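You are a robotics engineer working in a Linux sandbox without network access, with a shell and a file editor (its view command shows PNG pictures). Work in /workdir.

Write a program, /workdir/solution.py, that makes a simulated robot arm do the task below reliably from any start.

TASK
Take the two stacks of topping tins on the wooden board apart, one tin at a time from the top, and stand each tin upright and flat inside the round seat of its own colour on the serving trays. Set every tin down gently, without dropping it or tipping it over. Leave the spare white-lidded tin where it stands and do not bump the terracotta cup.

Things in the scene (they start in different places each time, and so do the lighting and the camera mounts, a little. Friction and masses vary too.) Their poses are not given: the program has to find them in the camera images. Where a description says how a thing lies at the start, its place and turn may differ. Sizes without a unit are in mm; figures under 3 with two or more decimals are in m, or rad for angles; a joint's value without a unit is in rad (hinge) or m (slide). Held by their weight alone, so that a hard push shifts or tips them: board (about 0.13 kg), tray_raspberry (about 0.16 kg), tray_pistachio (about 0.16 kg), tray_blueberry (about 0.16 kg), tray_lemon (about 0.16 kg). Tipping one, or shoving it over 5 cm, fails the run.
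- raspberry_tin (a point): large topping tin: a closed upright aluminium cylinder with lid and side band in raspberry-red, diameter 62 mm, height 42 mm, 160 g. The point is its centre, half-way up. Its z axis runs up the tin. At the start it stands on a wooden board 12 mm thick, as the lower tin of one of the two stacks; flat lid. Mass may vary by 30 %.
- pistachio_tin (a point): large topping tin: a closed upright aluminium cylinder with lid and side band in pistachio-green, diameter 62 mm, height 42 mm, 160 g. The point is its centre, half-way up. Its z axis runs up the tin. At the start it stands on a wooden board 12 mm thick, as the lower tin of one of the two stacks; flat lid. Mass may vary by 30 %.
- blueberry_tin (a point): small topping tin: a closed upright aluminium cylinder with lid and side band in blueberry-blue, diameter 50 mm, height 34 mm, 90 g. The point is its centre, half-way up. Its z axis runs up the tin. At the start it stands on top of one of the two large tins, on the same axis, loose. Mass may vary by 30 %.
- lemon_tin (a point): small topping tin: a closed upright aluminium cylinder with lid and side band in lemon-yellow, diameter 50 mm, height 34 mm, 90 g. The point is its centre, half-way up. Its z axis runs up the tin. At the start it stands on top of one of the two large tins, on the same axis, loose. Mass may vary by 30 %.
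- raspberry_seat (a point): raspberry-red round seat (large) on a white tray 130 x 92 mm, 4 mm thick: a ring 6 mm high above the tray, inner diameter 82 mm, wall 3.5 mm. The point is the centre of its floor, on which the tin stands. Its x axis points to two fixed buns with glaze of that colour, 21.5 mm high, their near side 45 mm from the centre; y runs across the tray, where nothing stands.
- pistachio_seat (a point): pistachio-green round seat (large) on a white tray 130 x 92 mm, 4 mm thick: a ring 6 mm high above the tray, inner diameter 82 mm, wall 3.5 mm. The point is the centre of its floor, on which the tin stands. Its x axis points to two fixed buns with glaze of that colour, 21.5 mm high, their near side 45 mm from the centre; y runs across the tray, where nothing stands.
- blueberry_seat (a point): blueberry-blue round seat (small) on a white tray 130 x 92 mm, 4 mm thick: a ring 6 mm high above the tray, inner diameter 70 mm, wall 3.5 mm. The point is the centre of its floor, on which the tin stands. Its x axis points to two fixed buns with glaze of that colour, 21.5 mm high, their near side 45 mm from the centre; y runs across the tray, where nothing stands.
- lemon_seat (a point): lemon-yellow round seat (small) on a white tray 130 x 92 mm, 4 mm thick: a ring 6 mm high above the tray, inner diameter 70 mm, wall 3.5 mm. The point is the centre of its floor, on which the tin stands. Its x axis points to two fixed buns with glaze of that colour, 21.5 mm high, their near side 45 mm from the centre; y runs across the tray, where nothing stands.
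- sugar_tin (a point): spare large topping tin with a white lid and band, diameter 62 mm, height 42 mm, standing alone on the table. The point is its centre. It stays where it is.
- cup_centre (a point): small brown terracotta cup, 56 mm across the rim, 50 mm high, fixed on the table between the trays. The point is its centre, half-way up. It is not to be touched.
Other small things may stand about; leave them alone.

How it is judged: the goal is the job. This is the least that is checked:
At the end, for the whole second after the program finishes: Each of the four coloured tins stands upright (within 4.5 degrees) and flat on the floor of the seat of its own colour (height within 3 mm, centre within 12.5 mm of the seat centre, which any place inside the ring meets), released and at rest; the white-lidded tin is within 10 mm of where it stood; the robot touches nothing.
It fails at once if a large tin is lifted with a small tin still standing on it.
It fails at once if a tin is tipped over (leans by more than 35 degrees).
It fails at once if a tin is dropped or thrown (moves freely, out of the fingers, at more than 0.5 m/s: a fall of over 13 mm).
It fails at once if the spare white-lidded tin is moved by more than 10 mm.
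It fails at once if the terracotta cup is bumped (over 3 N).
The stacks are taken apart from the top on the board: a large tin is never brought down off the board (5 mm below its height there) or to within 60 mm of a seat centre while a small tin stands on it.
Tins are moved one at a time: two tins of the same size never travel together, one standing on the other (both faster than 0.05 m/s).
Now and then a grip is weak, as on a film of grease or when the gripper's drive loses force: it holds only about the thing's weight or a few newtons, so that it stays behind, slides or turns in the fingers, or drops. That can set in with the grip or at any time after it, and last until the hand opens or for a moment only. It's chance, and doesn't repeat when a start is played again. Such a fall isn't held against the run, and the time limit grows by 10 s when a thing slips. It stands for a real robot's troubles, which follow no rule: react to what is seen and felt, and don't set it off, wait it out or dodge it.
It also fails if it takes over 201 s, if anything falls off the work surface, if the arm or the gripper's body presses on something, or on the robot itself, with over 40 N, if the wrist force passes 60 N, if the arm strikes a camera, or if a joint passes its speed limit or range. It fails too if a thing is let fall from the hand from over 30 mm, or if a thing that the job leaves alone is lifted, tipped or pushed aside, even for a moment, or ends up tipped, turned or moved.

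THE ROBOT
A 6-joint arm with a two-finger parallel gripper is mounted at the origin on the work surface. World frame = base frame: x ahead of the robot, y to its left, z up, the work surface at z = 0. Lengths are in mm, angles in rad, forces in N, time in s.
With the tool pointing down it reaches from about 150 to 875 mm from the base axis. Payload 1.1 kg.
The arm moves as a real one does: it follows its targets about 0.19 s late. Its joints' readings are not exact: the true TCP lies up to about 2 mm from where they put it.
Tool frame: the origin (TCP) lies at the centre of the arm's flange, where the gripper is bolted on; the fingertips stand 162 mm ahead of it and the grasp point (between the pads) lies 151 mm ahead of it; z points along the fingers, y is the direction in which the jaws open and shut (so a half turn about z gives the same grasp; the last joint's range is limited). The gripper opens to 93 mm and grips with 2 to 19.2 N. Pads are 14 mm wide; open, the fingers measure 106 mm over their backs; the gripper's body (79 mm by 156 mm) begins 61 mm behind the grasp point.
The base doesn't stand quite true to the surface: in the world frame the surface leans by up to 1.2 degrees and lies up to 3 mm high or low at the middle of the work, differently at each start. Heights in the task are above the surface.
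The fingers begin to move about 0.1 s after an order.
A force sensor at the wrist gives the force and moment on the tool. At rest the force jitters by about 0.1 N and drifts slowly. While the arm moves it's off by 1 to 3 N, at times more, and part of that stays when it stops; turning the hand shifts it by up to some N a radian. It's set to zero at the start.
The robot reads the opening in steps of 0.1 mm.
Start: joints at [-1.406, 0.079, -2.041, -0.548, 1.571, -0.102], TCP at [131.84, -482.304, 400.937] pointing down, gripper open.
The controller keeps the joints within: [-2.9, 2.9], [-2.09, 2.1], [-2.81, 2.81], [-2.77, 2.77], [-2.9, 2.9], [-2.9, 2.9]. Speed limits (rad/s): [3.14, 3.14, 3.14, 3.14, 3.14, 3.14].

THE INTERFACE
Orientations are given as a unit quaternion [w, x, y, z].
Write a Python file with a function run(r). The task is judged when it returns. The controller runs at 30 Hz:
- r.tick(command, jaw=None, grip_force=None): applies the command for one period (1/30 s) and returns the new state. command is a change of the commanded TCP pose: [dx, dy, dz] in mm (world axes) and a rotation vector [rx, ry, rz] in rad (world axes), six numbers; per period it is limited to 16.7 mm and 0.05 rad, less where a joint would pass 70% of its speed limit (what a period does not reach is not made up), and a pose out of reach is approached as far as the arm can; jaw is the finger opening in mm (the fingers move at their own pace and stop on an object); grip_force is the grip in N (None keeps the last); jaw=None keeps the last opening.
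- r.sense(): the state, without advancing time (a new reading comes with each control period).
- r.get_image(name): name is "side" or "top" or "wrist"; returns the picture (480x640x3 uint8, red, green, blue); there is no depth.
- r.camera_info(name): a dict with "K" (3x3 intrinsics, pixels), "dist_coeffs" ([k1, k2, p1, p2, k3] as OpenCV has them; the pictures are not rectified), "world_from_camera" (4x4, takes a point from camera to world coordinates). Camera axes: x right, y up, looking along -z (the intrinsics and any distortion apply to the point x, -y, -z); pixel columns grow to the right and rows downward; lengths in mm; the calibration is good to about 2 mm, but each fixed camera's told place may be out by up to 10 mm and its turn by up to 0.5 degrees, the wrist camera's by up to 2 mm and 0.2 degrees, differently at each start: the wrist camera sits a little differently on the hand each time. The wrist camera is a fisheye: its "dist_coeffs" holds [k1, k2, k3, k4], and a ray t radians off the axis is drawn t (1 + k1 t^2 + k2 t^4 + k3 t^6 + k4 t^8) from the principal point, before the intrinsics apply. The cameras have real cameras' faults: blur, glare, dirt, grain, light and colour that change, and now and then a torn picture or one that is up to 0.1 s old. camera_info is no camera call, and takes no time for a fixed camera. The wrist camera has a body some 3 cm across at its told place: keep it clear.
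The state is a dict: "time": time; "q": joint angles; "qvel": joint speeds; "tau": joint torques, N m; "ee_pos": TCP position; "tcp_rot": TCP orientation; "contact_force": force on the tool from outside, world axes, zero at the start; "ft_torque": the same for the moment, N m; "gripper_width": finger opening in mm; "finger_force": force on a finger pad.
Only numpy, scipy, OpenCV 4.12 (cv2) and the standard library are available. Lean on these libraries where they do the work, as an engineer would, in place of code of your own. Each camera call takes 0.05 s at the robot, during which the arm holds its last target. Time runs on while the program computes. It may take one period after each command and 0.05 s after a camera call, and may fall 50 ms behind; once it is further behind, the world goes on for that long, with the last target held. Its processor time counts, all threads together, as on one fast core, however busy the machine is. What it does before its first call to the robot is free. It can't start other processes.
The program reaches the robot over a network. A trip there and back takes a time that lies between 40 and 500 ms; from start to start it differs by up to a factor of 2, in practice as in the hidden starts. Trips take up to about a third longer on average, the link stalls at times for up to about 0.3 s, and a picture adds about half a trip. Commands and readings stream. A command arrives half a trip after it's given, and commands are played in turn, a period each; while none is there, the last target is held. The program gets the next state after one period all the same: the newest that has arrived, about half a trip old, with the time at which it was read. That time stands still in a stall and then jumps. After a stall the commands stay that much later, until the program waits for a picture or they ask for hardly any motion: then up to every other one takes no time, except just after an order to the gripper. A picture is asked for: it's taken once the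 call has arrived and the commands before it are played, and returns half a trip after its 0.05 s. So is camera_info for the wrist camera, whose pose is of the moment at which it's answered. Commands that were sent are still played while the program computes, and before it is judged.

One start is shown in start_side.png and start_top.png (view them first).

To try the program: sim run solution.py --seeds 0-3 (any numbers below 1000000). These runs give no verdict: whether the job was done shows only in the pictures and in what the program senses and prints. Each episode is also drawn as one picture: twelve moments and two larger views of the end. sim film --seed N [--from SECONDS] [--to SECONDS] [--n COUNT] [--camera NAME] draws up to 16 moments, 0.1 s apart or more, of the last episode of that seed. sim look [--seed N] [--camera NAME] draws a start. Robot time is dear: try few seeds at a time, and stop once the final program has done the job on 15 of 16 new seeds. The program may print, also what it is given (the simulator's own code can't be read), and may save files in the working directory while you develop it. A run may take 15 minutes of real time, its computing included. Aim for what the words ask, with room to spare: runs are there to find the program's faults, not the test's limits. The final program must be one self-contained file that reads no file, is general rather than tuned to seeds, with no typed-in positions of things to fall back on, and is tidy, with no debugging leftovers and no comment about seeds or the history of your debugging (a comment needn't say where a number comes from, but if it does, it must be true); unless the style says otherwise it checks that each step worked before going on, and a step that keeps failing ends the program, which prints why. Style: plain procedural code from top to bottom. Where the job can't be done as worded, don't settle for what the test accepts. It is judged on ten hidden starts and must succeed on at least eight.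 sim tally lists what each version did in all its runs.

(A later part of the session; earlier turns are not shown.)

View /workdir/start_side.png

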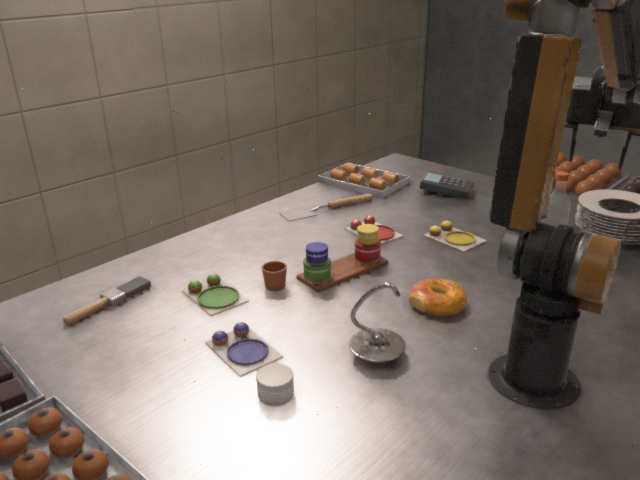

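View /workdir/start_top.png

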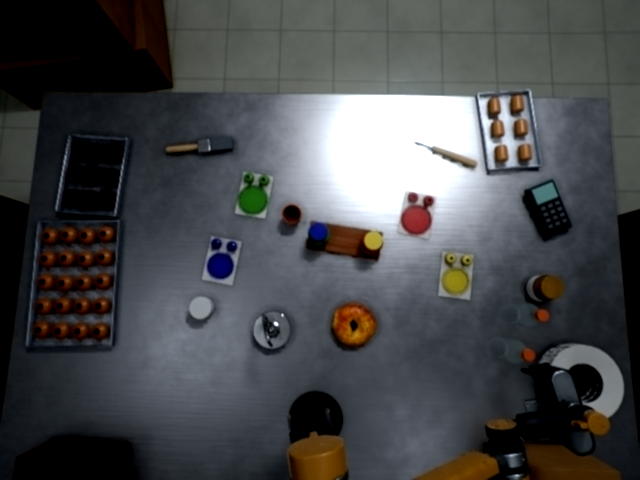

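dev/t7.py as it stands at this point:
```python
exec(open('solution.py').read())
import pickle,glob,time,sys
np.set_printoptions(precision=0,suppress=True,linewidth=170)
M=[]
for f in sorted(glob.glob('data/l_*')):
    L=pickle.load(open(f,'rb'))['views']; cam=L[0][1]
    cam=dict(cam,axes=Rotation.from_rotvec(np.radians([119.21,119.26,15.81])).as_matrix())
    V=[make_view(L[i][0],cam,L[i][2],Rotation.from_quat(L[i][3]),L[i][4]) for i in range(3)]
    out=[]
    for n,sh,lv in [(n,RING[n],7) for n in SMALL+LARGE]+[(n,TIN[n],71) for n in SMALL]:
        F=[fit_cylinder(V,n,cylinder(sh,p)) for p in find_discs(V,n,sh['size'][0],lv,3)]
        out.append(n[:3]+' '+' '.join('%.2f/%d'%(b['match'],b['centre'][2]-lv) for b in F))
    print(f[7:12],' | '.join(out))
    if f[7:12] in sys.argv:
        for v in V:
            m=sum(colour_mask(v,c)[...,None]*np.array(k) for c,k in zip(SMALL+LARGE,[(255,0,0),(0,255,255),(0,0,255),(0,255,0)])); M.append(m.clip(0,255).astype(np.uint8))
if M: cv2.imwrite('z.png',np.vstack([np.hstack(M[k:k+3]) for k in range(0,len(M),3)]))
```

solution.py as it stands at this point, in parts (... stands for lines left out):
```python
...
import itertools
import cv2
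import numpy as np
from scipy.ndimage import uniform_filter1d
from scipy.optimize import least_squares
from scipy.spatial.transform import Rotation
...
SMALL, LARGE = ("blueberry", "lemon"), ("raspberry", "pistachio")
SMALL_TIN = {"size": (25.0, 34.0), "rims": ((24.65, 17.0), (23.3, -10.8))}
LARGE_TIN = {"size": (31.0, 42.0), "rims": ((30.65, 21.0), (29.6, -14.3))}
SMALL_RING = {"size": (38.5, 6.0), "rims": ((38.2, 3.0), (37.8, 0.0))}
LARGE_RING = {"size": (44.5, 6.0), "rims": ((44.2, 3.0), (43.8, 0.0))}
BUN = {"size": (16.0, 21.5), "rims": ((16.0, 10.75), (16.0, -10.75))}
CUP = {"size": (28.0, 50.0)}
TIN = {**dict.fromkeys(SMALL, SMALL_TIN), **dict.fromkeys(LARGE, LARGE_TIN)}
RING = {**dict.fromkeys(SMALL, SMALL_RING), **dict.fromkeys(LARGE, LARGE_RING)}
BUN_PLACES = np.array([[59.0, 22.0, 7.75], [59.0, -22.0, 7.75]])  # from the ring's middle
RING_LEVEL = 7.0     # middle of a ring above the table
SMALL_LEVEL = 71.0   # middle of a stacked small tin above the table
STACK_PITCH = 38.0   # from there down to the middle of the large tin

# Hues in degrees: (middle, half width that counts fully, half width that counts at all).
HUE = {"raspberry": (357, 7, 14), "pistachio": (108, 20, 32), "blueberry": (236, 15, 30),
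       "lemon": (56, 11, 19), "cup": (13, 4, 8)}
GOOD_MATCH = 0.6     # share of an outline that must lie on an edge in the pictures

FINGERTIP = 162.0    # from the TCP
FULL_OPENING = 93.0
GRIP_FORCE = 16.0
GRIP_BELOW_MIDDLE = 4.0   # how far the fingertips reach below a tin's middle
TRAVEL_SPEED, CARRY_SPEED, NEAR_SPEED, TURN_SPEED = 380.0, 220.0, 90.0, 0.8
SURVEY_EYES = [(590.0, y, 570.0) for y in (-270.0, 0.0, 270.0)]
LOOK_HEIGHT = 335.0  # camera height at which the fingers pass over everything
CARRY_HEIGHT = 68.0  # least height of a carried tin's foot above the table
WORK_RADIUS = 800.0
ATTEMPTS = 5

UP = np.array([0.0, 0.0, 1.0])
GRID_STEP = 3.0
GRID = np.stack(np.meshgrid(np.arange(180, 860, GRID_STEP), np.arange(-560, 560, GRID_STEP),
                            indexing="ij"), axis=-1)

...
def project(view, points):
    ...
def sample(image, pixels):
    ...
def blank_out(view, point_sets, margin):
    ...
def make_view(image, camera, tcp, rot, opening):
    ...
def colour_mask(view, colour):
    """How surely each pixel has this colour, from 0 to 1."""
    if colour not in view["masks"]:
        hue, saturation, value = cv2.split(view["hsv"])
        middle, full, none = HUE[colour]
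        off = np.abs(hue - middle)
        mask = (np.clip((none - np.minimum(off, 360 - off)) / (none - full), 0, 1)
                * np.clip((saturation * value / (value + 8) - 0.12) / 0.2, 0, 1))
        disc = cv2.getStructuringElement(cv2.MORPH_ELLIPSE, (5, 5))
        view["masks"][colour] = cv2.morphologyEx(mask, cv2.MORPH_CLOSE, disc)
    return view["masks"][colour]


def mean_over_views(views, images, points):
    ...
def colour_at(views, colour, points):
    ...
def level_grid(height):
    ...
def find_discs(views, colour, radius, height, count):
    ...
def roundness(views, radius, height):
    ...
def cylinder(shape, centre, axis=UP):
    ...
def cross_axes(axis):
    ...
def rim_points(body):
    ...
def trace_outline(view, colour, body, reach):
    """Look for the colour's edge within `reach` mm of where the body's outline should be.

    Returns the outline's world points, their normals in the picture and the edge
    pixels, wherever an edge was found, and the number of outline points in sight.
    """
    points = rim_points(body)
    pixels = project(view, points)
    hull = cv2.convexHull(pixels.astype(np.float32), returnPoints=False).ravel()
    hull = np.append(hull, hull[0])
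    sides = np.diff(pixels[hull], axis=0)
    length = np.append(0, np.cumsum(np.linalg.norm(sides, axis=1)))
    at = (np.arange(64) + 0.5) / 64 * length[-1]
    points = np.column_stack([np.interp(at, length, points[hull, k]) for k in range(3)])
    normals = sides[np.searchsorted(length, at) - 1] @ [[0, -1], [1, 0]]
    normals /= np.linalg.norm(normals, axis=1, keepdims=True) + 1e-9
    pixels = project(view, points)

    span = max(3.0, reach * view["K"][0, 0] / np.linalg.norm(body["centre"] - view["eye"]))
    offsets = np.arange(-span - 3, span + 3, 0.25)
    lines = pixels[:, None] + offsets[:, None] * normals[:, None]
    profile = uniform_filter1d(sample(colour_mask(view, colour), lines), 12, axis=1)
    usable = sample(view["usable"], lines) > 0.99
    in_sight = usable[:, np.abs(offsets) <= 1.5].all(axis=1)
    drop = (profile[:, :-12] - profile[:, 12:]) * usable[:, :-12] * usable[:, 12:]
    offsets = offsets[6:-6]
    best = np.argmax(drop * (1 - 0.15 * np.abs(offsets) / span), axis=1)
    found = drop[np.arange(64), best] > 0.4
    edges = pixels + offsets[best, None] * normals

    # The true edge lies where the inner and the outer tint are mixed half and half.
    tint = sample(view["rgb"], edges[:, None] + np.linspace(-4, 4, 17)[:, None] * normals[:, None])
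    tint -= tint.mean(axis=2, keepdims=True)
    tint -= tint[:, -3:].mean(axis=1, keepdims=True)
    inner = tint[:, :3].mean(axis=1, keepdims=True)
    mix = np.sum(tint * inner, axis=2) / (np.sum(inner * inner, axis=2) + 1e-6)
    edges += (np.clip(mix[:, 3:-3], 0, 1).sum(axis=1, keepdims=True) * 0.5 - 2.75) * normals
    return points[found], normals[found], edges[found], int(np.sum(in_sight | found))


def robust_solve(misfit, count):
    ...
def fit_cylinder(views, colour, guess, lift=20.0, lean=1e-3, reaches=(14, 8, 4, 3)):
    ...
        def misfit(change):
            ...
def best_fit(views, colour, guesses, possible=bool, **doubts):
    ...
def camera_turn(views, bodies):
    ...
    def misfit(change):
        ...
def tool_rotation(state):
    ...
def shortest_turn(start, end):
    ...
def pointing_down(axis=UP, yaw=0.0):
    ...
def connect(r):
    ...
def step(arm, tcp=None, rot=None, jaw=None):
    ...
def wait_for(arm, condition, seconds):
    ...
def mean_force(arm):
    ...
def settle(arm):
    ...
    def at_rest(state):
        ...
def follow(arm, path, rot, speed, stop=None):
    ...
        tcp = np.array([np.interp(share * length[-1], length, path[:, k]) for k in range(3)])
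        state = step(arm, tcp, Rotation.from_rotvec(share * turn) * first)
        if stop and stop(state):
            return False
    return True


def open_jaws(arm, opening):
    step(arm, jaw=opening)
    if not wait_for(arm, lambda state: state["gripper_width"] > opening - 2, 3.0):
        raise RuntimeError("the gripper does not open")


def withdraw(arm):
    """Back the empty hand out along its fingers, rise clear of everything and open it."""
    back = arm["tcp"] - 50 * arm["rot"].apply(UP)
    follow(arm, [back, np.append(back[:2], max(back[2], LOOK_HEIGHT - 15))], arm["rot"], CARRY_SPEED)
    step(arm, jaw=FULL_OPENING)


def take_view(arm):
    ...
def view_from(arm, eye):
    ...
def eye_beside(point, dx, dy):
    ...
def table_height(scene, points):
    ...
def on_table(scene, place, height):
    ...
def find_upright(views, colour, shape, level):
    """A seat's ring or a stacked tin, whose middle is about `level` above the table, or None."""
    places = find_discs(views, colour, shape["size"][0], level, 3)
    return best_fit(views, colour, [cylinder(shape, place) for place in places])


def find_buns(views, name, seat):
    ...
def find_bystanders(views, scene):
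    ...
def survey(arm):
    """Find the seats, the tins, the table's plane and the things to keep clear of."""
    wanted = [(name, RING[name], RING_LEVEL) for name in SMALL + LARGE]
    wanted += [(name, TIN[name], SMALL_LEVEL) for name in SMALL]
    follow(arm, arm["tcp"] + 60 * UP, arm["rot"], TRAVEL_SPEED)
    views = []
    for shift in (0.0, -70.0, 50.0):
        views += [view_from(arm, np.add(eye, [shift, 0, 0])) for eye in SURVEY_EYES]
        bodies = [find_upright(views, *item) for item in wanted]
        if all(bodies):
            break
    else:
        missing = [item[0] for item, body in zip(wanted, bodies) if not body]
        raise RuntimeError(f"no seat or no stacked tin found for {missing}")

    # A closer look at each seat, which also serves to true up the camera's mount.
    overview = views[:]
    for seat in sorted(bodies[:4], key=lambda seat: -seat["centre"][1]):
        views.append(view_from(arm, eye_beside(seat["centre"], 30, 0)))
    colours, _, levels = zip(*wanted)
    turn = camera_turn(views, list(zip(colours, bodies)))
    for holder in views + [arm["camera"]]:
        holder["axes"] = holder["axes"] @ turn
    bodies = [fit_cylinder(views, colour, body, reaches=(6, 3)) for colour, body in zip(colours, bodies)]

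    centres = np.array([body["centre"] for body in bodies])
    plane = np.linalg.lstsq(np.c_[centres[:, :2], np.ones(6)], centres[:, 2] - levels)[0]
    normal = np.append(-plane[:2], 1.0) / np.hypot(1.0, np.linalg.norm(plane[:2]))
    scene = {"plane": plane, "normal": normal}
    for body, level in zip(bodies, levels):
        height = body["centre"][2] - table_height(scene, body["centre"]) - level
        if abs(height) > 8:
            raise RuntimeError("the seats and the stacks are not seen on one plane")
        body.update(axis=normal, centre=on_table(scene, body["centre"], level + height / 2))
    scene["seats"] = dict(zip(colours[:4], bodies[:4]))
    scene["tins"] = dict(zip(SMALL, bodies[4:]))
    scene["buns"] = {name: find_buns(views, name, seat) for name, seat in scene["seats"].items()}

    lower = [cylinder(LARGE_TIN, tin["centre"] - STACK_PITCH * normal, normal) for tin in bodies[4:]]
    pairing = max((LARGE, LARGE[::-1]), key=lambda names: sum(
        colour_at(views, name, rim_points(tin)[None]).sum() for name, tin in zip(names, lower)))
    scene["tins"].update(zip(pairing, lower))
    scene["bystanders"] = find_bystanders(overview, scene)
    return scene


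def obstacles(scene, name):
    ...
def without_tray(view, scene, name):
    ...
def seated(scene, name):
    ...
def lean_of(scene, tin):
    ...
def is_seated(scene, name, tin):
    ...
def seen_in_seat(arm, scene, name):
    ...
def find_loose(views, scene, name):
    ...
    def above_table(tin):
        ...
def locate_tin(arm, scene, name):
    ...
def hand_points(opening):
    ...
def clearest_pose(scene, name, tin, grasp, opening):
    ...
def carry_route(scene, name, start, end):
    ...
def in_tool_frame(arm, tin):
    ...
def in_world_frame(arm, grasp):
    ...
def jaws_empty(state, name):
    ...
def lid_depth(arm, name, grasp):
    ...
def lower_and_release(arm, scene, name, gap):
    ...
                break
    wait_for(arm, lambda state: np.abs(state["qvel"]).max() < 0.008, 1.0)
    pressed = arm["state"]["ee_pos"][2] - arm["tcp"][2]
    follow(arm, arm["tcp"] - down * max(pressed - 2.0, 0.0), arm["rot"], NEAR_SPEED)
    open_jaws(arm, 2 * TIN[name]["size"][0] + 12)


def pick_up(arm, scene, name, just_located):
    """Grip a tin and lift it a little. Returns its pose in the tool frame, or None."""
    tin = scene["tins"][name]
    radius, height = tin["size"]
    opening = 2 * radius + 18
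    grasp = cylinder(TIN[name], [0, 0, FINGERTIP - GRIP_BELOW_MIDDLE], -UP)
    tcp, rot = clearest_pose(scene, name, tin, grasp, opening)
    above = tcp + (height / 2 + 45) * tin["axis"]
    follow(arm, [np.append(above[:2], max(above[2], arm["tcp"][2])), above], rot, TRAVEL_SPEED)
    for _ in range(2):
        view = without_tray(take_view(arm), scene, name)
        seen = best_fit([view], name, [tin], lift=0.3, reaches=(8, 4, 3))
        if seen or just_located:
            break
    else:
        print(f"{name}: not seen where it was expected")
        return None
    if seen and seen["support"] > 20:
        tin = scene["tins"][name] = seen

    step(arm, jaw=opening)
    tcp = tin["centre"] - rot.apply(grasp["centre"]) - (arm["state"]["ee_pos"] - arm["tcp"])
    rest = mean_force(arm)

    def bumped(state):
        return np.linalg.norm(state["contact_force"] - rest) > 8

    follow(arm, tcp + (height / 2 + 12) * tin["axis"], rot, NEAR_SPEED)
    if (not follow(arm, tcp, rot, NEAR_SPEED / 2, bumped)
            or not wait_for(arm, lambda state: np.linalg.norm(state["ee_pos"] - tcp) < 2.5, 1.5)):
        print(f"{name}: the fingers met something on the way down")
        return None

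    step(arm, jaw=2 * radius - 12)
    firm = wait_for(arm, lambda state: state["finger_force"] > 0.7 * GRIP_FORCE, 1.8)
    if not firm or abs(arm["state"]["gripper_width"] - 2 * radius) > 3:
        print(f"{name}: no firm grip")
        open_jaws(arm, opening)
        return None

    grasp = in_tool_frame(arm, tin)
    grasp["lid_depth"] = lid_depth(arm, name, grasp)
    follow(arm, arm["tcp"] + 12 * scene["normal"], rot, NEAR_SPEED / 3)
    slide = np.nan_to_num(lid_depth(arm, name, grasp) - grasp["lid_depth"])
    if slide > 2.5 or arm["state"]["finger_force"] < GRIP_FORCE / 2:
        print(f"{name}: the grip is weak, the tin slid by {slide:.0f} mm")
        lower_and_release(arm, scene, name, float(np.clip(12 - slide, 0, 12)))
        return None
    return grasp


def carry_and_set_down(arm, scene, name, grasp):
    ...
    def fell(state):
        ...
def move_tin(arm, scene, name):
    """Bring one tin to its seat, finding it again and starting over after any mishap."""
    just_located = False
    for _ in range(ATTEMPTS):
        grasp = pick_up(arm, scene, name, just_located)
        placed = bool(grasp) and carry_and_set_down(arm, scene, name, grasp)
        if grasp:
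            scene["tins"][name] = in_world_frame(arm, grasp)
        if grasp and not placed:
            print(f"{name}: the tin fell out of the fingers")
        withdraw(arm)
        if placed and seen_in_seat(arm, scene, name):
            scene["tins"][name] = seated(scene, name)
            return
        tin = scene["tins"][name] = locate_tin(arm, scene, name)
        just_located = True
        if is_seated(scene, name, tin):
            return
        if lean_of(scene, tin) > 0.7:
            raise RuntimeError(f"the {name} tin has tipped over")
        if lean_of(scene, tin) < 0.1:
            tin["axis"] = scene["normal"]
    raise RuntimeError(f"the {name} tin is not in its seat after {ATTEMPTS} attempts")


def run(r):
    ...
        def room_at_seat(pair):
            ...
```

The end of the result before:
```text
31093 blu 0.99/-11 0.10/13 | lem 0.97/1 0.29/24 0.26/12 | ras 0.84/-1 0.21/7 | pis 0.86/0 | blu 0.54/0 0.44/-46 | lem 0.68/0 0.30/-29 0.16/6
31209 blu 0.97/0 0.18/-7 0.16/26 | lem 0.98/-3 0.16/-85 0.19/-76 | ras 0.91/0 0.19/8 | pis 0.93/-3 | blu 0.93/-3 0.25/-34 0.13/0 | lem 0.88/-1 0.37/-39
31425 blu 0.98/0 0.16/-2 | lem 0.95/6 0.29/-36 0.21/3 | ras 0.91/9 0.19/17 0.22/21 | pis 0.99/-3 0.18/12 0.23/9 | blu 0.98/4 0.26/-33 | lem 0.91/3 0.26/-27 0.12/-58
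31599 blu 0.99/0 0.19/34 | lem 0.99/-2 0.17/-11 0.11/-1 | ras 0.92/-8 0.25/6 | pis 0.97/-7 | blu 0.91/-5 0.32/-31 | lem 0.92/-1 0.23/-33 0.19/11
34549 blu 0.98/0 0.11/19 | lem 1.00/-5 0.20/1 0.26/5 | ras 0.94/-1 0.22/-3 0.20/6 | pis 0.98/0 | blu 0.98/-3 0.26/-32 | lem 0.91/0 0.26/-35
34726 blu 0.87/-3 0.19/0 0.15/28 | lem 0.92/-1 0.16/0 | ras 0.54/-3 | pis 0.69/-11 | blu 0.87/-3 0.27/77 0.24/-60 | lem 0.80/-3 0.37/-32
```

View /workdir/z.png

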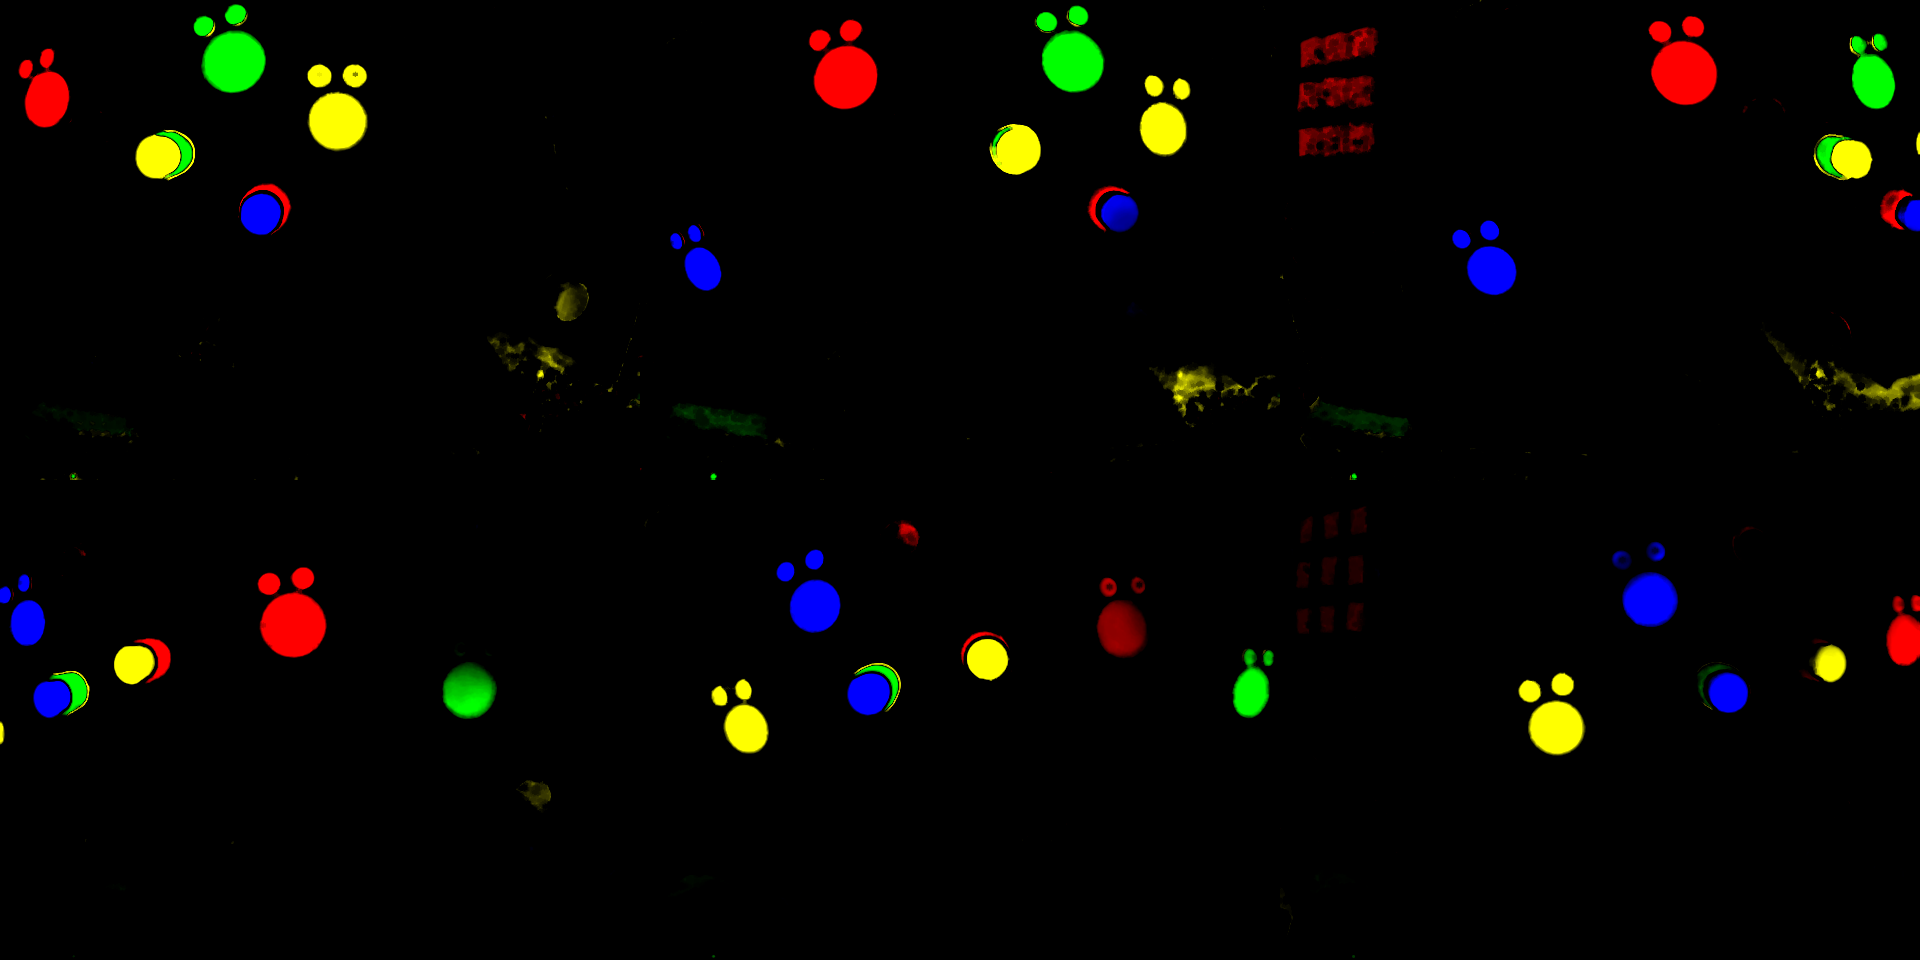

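```bash
cd /workdir; python3 - <<'E'
s=open('solution.py').read()
def rep(a,b):
    global s
    assert s.count(a)==1,a
    s=s.replace(a,b)
rep('"blueberry": (236, 15, 30)','"blueberry": (243, 24, 40)')
rep('- 0.12) / 0.2, 0, 1))','- 0.09) / 0.17, 0, 1))')
rep('''        disc = cv2.getStructuringElement''','''        mask = cv2.morphologyEx(mask, cv2.MORPH_OPEN, np.ones((3, 3), np.uint8))
        disc = cv2.getStructuringElement''')
rep("best] > 0.4","best] > 0.3")
rep("GOOD_MATCH = 0.6 ","GOOD_MATCH = 0.55")
rep('''    return best_fit(views, colour, [cylinder(shape, place) for place in places])
''','''    return best_fit(views, colour, [cylinder(shape, place) for place in places],
                    lambda fit: abs(fit["centre"][2] - level) < 24)
''')
rep('''    for shift in (0.0, -70.0, 50.0):
        views += [view_from(arm, np.add(eye, [shift, 0, 0])) for eye in SURVEY_EYES]
''','''    for shift, way in (([0, 0, 0], 1), ([-60, 90, -40], -1), ([50, -90, -40], 1)):
        views += [view_from(arm, np.add(eye, shift)) for eye in SURVEY_EYES[::way]]
''')
rep('''def pick_up(arm, scene, name, just_located):
    """Grip a tin and lift it a little. Returns its pose in the tool frame, or None."""''','''def reach_for(arm, scene, name, just_located):
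    """Look at a tin from above and lower the open fingers round it. False if that fails."""''')
rep('''where it was expected")
        return None''','''where it was expected")
        return False''')
rep('''on the way down")
        return None

    step(arm, jaw=2 * radius - 12)''','''on the way down")
        return False
    return True


def grip_and_lift(arm, scene, name):
    """Grip the tin between the fingers and lift it a little; returns it in the tool frame.

    If the grip does not hold, the tin is left standing where it was and None is returned.
    """
    tin = scene["tins"][name]
    radius = tin["size"][0]
    step(arm, jaw=2 * radius - 12)''')
rep('''        open_jaws(arm, opening)
''','''        open_jaws(arm, 2 * radius + 12)
''')
rep('''12 * scene["normal"], rot, NEAR''','''12 * scene["normal"], arm["rot"], NEAR''')
a=s.index("        grasp = pick_up("); b=s.index("        withdraw(arm)\n        if placed")
s=s[:a]+'''        placed = False
        if reach_for(arm, scene, name, just_located):
            grasp = grip_and_lift(arm, scene, name)
            if not grasp:
                continue
            placed = carry_and_set_down(arm, scene, name, grasp)
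            scene["tins"][name] = in_world_frame(arm, grasp)
            if not placed:
                print(f"{name}: the tin fell out of the fingers")
'''+s[b:]
rep('''    raise RuntimeError(f"the {name} tin is not in its seat''','''    withdraw(arm)
    raise RuntimeError(f"the {name} tin is not in its seat''')
rep("ATTEMPTS = 5","ATTEMPTS = 6")
open('solution.py','w').write(s)
E
OMP_NUM_THREADS=1 python3 dev/t7.py; OMP_NUM_THREADS=1 python3 dev/t6.py | grep -v "^[{\[]"
cat > dev/inj.py <<'E'
_INJ={'n':0,'arm':None,'done':set(),'t':0}
_cs=carry_and_set_down
def carry_and_set_down(arm,scene,name,grasp):
    if name not in _INJ['done'] and len(_INJ['done'])<3:
        _INJ['done'].add(name); rng=np.random.default_rng(int(abs(scene['plane'][2])*1e4)+len(_INJ['done']))
        tot=np.linalg.norm((scene['seats'][name]['centre']-scene['tins'][name]['centre'])[:2])
        d=[rng.uniform(8,50),rng.uniform(50,tot-30),tot-rng.uniform(5,45)][(len(_INJ['done'])+int(abs(scene['plane'][2])*1e3))%3]
        _INJ['arm']=(scene['seats'][name]['centre'][:2].copy(),d,TIN[name]['size'][0]); _INJ['t']=0; print('\n   INJECT',name,'at %.0f of %.0f from the seat'%(d,tot))
    return _cs(arm,scene,name,grasp)
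_st2=step
def step(arm,tcp=None,rot=None,jaw=None):
    if _INJ['arm']:
        c,d,R=_INJ['arm']
        if _INJ['t'] or np.linalg.norm(arm['tcp'][:2]-c)<d:
            _INJ['t']+=1
            if _INJ['t']==3: jaw=2*R+1.5
            if _INJ['t']==10: jaw=2*R-12; _INJ['arm']=None
    return _st2(arm,tcp,rot,jaw)
E
cat solution.py dev/log.py dev/inj.py > dev/xi.py; time sim run dev/xi.py --seeds 104-107
```

```text
31093 blu 0.99/-9 0.18/29 | lem 0.96/2 0.14/-12 0.24/11 | ras 0.84/0 0.20/8 | pis 0.91/1 | blu 0.72/0 0.43/-45 | lem 0.79/0 0.30/-27 0.16/8
31209 blu 0.98/0 0.19/-9 0.16/25 | lem 0.98/-3 0.17/-75 0.18/-79 | ras 0.91/0 0.20/7 | pis 0.95/-3 | blu 0.99/-3 0.26/-32 0.14/-4 | lem 0.89/-1 0.38/-38
31425 blu 1.00/0 0.17/-4 | lem 0.94/6 0.21/3 0.31/-37 | ras 0.91/9 0.20/18 0.21/22 | pis 0.98/-2 0.18/4 0.22/7 | blu 0.98/4 0.26/-32 | lem 0.92/3 0.26/-26 0.38/-7
31599 blu 0.99/0 0.20/36 | lem 0.96/-1 0.18/-18 0.15/-3 | ras 0.91/-7 0.24/6 | pis 0.98/-6 | blu 0.92/-6 0.31/-31 | lem 0.91/-1 0.22/-33 0.21/13
34549 blu 0.99/0 0.11/15 0.23/8 | lem 0.97/-5 0.20/0 0.26/6 | ras 0.96/-1 0.22/-2 0.20/5 | pis 0.98/0 | blu 0.99/-2 0.26/-32 | lem 0.92/0 0.26/-34
34726 blu 0.93/-3 0.14/0 | lem 0.99/-5 0.16/1 0.25/8 | ras 0.76/-2 | pis 0.83/-12 | blu 0.95/-2 0.36/95 0.25/-59 | lem 0.81/-3 0.35/-30 0.16/23
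t 4.079086363 [ 2.6  3.6 -3. ] [ 4.3 -4.9 -9.2]
blueberry [ 0.3 -0.  -0. ] [ 0.3 -0.  -0. ] 1.0 64
  grasp [ -0.4  -1.  163. ]
   0.75   0.25   0.5   0.75    seat [ 0.2 -3.6 -0. ] 0.86 12
    seat [-0.3 -2.2 -0. ] 1.0 20
    loose (array([-0.1, -2.9, -0.9]), array([-0.6,  1.7, 57. ]), np.float64(1.0), np.int64(34)) 1.2492273090000001
lemon [ 0.2  0.1 -0. ] [ 0.1  0.  -0.6] 1.0 64
  grasp [ -0.7  -0.9 165.3]
   2.25   1.75   0.0   1.5    seat [ 1.1 -2.1  0. ] 0.95 17
    seat [ 1.1 -1.9 -0. ] 0.96 21
    loose (array([ 1.1, -2. , -0.1]), array([ 0.1,  1.7, 57. ]), np.float64(0.9523809523809523), np.int64(38)) 1.4690241569999998
raspberry [ 0.2 -0.1 -0.1] [ 0.  -0.1 -1.4] 1.0 64
  grasp [ -0.3  -1.  165.2]
   2.25   2.0   0.75   1.0    seat [ 1.2 -1.5  0. ] 1.0 25
    seat [ 1.2 -1.4 -0. ] 1.0 25
    loose (array([ 1.2, -1.3, -0.1]), array([-0.3,  2.4, 57. ]), np.float64(0.9863013698630136), np.int64(71)) 3.4241669960000003
pistachio [ 0.  -0.1 -0. ] [-0.  -0.1 -0.1] 1.0 64
  grasp [  0.1  -1.1 162.9]
   1.5   1.5   1.5   1.5    seat [-0.3 -2.9 -0. ] 1.0 23
    seat [-0.1 -2.5 -0. ] 1.0 26
    loose (array([ 0. , -2.6, -0.2]), array([-0.7,  3.3, 56.9]), np.float64(1.0), np.int64(72)) 3.1336560769999995
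t 4.795549467000001 [ 3.   2.4 -2.9] [ 4.  -7.1 -1.3]
blueberry [-0.  -0.1 -0. ] [-0.  -0.1 -0. ] 1.0 64
  grasp [ -0.4  -0.5 165.1]
   0.0   0.5   0.5   0.5    seat [ 0.4 -1.9 -0. ] 1.0 17
    seat [ 0.4 -0.3 -0. ] 1.0 17
    loose (array([ 0.5, -1.1, -1. ]), array([-0.5,  1.1, 57. ]), np.float64(1.0), np.int64(34)) 1.4043591489999976
lemon [0.1 0.3 0. ] [0.3 0.5 1.6] 1.0 64
  grasp [ -0.1  -0.5 162.8]
   -0.5   -0.5   -0.5   -0.5    seat [ 1.2 -2.5 -0. ] 1.0 16
    seat [ 0.1 -1.8 -0. ] 0.95 20
    loose (array([ 0.5, -2.1, -0.3]), array([-1.3,  1.6, 57. ]), np.float64(0.9523809523809523), np.int64(38)) 1.944169168000002
raspberry [-0.1  0.6 -0. ] [-0.1  0.5 -0.8] 1.0 64
  grasp [  0.1  -0.6 162.8]
   0.0   -0.25   -0.75   -0.5    seat [ 0.2 -2.9 -0. ] 1.0 21
    seat [-0.7 -1.5 -0. ] 1.0 24
    loose (array([-0.3, -2.1, -1. ]), array([ 1. ,  1.5, 57. ]), np.float64(1.0), np.int64(65)) 1.4227084239999996
pistachio [-0.1 -0.1  0. ] [-0.  -0.1  0.4] 1.0 64
  grasp [ -0.2  -0.5 165. ]
   -0.25   0.25   0.75   0.75    seat [ 0.9 -1.   0. ] 1.0 25
    seat [ 0.7 -0.8 -0. ] 1.0 25
    loose (array([ 0.7, -0.8,  0. ]), array([-0.4,  4.1, 56.9]), np.float64(1.0), np.int64(71)) 3.5037074839999995
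seed 104: ran (79.25 s, 6.32 s of it while the program computed)
  peaks (forces smoothed over 0.04 s; joint_speed as a share of its limit): {'wrist_N': 1.75, 'joint_speed': 0.32}
  printed:
    tag 32627
    survey 20.3 [-4.51  4.55  2.22] [1.0, 0.97, 0.89, 0.88, 1.0, 0.98, 0.0, 0.0] [array([564., -86.]), array([306., 241.])]
       lid -0.5   lid -0.5
       INJECT lemon at 136 of 149 from the seat
       route [546.05 216.79] [466.77 249.16] [450.74 330.57] foot 84lemon: the tin fell out of the fingers
    stopped: the lemon tin cannot be found
seed 105: ran (98.02 s, 4.48 s of it while the program computed)
  peaks (forces smoothed over 0.04 s; joint_speed as a share of its limit): {'wrist_N': 7.46, 'joint_speed': 0.35}
  printed:
    tag 33542
    survey 22.0 [ 0.5  -0.79  1.01] [1.0, 1.0, 0.97, 0.95, 0.97, 0.97, 0.0, 0.0] [array([645.,  22.]), array([363., 253.])]
       lid -0.5   lid -0.5
       INJECT blueberry at 31 of 304 from the seat
       route [ 468.88 -120.58] [ 515.52 -268.4 ] [ 560.3  -410.32] foot 84   lid nanblueberry: the tin fell out of the fingers
       seated? [  6.16 -15.49   2.74] [-0.07  0.15  0.99] 0.98 57
       lid -1.0   lid -0.75   route [ 567.25 -427.23] [ 564.09 -419.06] [ 561.05 -411.21] foot 68   lid -0.75   lower gap 17.9 touch-err -1.9 peak 8.7 dur 5.3
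       seated? [ 1.5  -0.98  0.  ] [-0.  0.  1.] 1.0 21
    blueberry: seen standing in its seat at 67 s
       lid -1.25   lid -1.25
       INJECT lemon at 75 of 159 from the seat
       route [469.27  28.94] [526.92  85.9 ] [582.26 140.58] foot 85   lid nanlemon: the tin fell out of the fingers
       seated? [-101.57  -45.59    6.21] [ 0.39  0.92 -0.05] 0.68 68
    stopped: the lemon tin has tipped over
seed 106: ran (169.23 s, 4.53 s of it while the program computed)
  peaks (forces smoothed over 0.04 s; joint_speed as a share of its limit): {'wrist_N': 12.1, 'joint_speed': 0.26}
  printed:
    tag 31713
    survey 20.2 [ 7.52  5.56 -7.66] [1.0, 0.95, 1.0, 0.94, 0.92, 0.89, 0.0, 0.0] [array([606.,  73.]), array([348., 262.])]
       lid -0.25   lid -0.25
       INJECT blueberry at 192 of 246 from the seat
       route [526.34 -58.57] [503.71  79.37] [597.   177.34] foot 83blueberry: the tin fell out of the fingers
       seated? [-76.58 -96.82  -6.61] [-0.01 -0.02  1.  ] 1.0 192
       lid -0.75   lid -0.75   route [520.03  80.89] [543.56 142.57] [596.8  177.39] foot 68   lid -0.75   lower gap 18.2 touch-err -0.6 peak 8.5 dur 4.9
       seated? [ 1.58 -1.82  0.  ] [-0.01 -0.01  1.  ] 1.0 14
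    blueberry: seen standing in its seat at 62 s
       lid -0.5   lid -0.5
       INJECT lemon at 142 of 148 from the seat
       route [ 540.92 -206.94] [ 519.72 -279.5 ] [ 499.37 -349.17] foot 84lemon: the tin fell out of the fingers
       seated? [ 35.81 135.23  51.07] [-0.02 -0.01  1.  ] 0.87 117
       lid -0.25   lid -0.25   route [ 535.87 -215.08] [ 517.54 -284.13] [ 499.95 -350.42] foot 84   lid -0.25   lower gap 18.1 touch-err -0.9 peak 11.9 dur 4.9
       seated? [ 1.38 -0.33  0.  ] [-0.01 -0.01  1.  ] 1.0 21
    lemon: seen standing in its seat at 101 s
       lid -0.5   lid -0.5
       INJECT raspberry at 19 of 178 from the seat
       route [526.67 -58.41] [616.72 -48.69] [703.17 -39.36] foot 68   lid nanraspberry: the tin fell out of the fingers
       seated? [-6.66 -5.43 -1.13] [0.01 0.05 1.  ] 0.99 75
       lid -0.75   lid -0.75   route [697.42 -41.34] [700.85 -39.15] [704.15 -37.04] foot 68   lid -0.75   lower gap 22.1 touch-err -1.0 peak 8.6 dur 5.4
       seated? [ 1.86 -0.75 -0.  ] [-0.01 -0.01  1.  ] 1.0 24
    raspberry: seen standing in its seat at 143 s
       lid 0.0   lid 0.0   route [ 541.04 -207.91] [516.05  71.77] [533.75 340.81] foot 68   lid 0.0   lower gap 22.2 touch-err 0.7 peak 9.1 dur 4.9
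       seated? [ 1.84 -1.49  0.  ] [-0.01 -0.01  1.  ] 1.0 23
    pistachio: seen standing in its seat at 168 s
seed 107: ran (45.4 s, 2.42 s of it while the program computed)
  peaks (forces smoothed over 0.04 s; joint_speed as a share of its limit): {'wrist_N': 1.42, 'joint_speed': 0.27}
  printed:
    tag 33365
    survey 21.7 [-0.73 -4.59 -2.01] [1.0, 1.0, 0.98, 0.95, 0.94, 0.97, 0.0, 0.0] [array([708.,   7.]), array([372., 259.])]
       lid 1.25   lid 1.25
       INJECT blueberry at 182 of 527 from the seat
       route [586.55 -89.79] [457.01 165.92] [524.71 434.07] foot 84blueberry: the tin fell out of the fingers
       seated? [-32.53 -70.06   5.82] [0.08 1.   0.03] 0.79 104
    stopped: the blueberry tin has tipped over
seed 104 drawn, picture: /workdir/pics/film_14_104.png
seed 105 drawn, picture: /workdir/pics/film_14_105.png
seed 106 drawn, picture: /workdir/pics/film_14_106.png
seed 107 drawn, picture: /workdir/pics/film_14_107.png
4 run

real	7m31.419s
user	0m0.038s
sys	0m0.028s
```

```bash
cd /workdir; python3 - <<'E'
import pickle,cv2,numpy as np
I=[]
for t,idx in ((32627,[10,11,12]),(33542,[-3,-2,-1]),(33365,[-3,-2,-1])):
    L=pickle.load(open(f'data/l_{t}.pkl','rb'))['views']; print(len(L)); I.append(np.hstack([L[i][0][...,::-1] for i in idx]))
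cv2.imwrite('z.png',np.vstack(I))
E
sim film --seed 107 --from 32.5 --to 36 --n 16 --camera side
```

View /workdir/z.png

```text
25
29
13
picture: /workdir/pics/part_0_107.png
```

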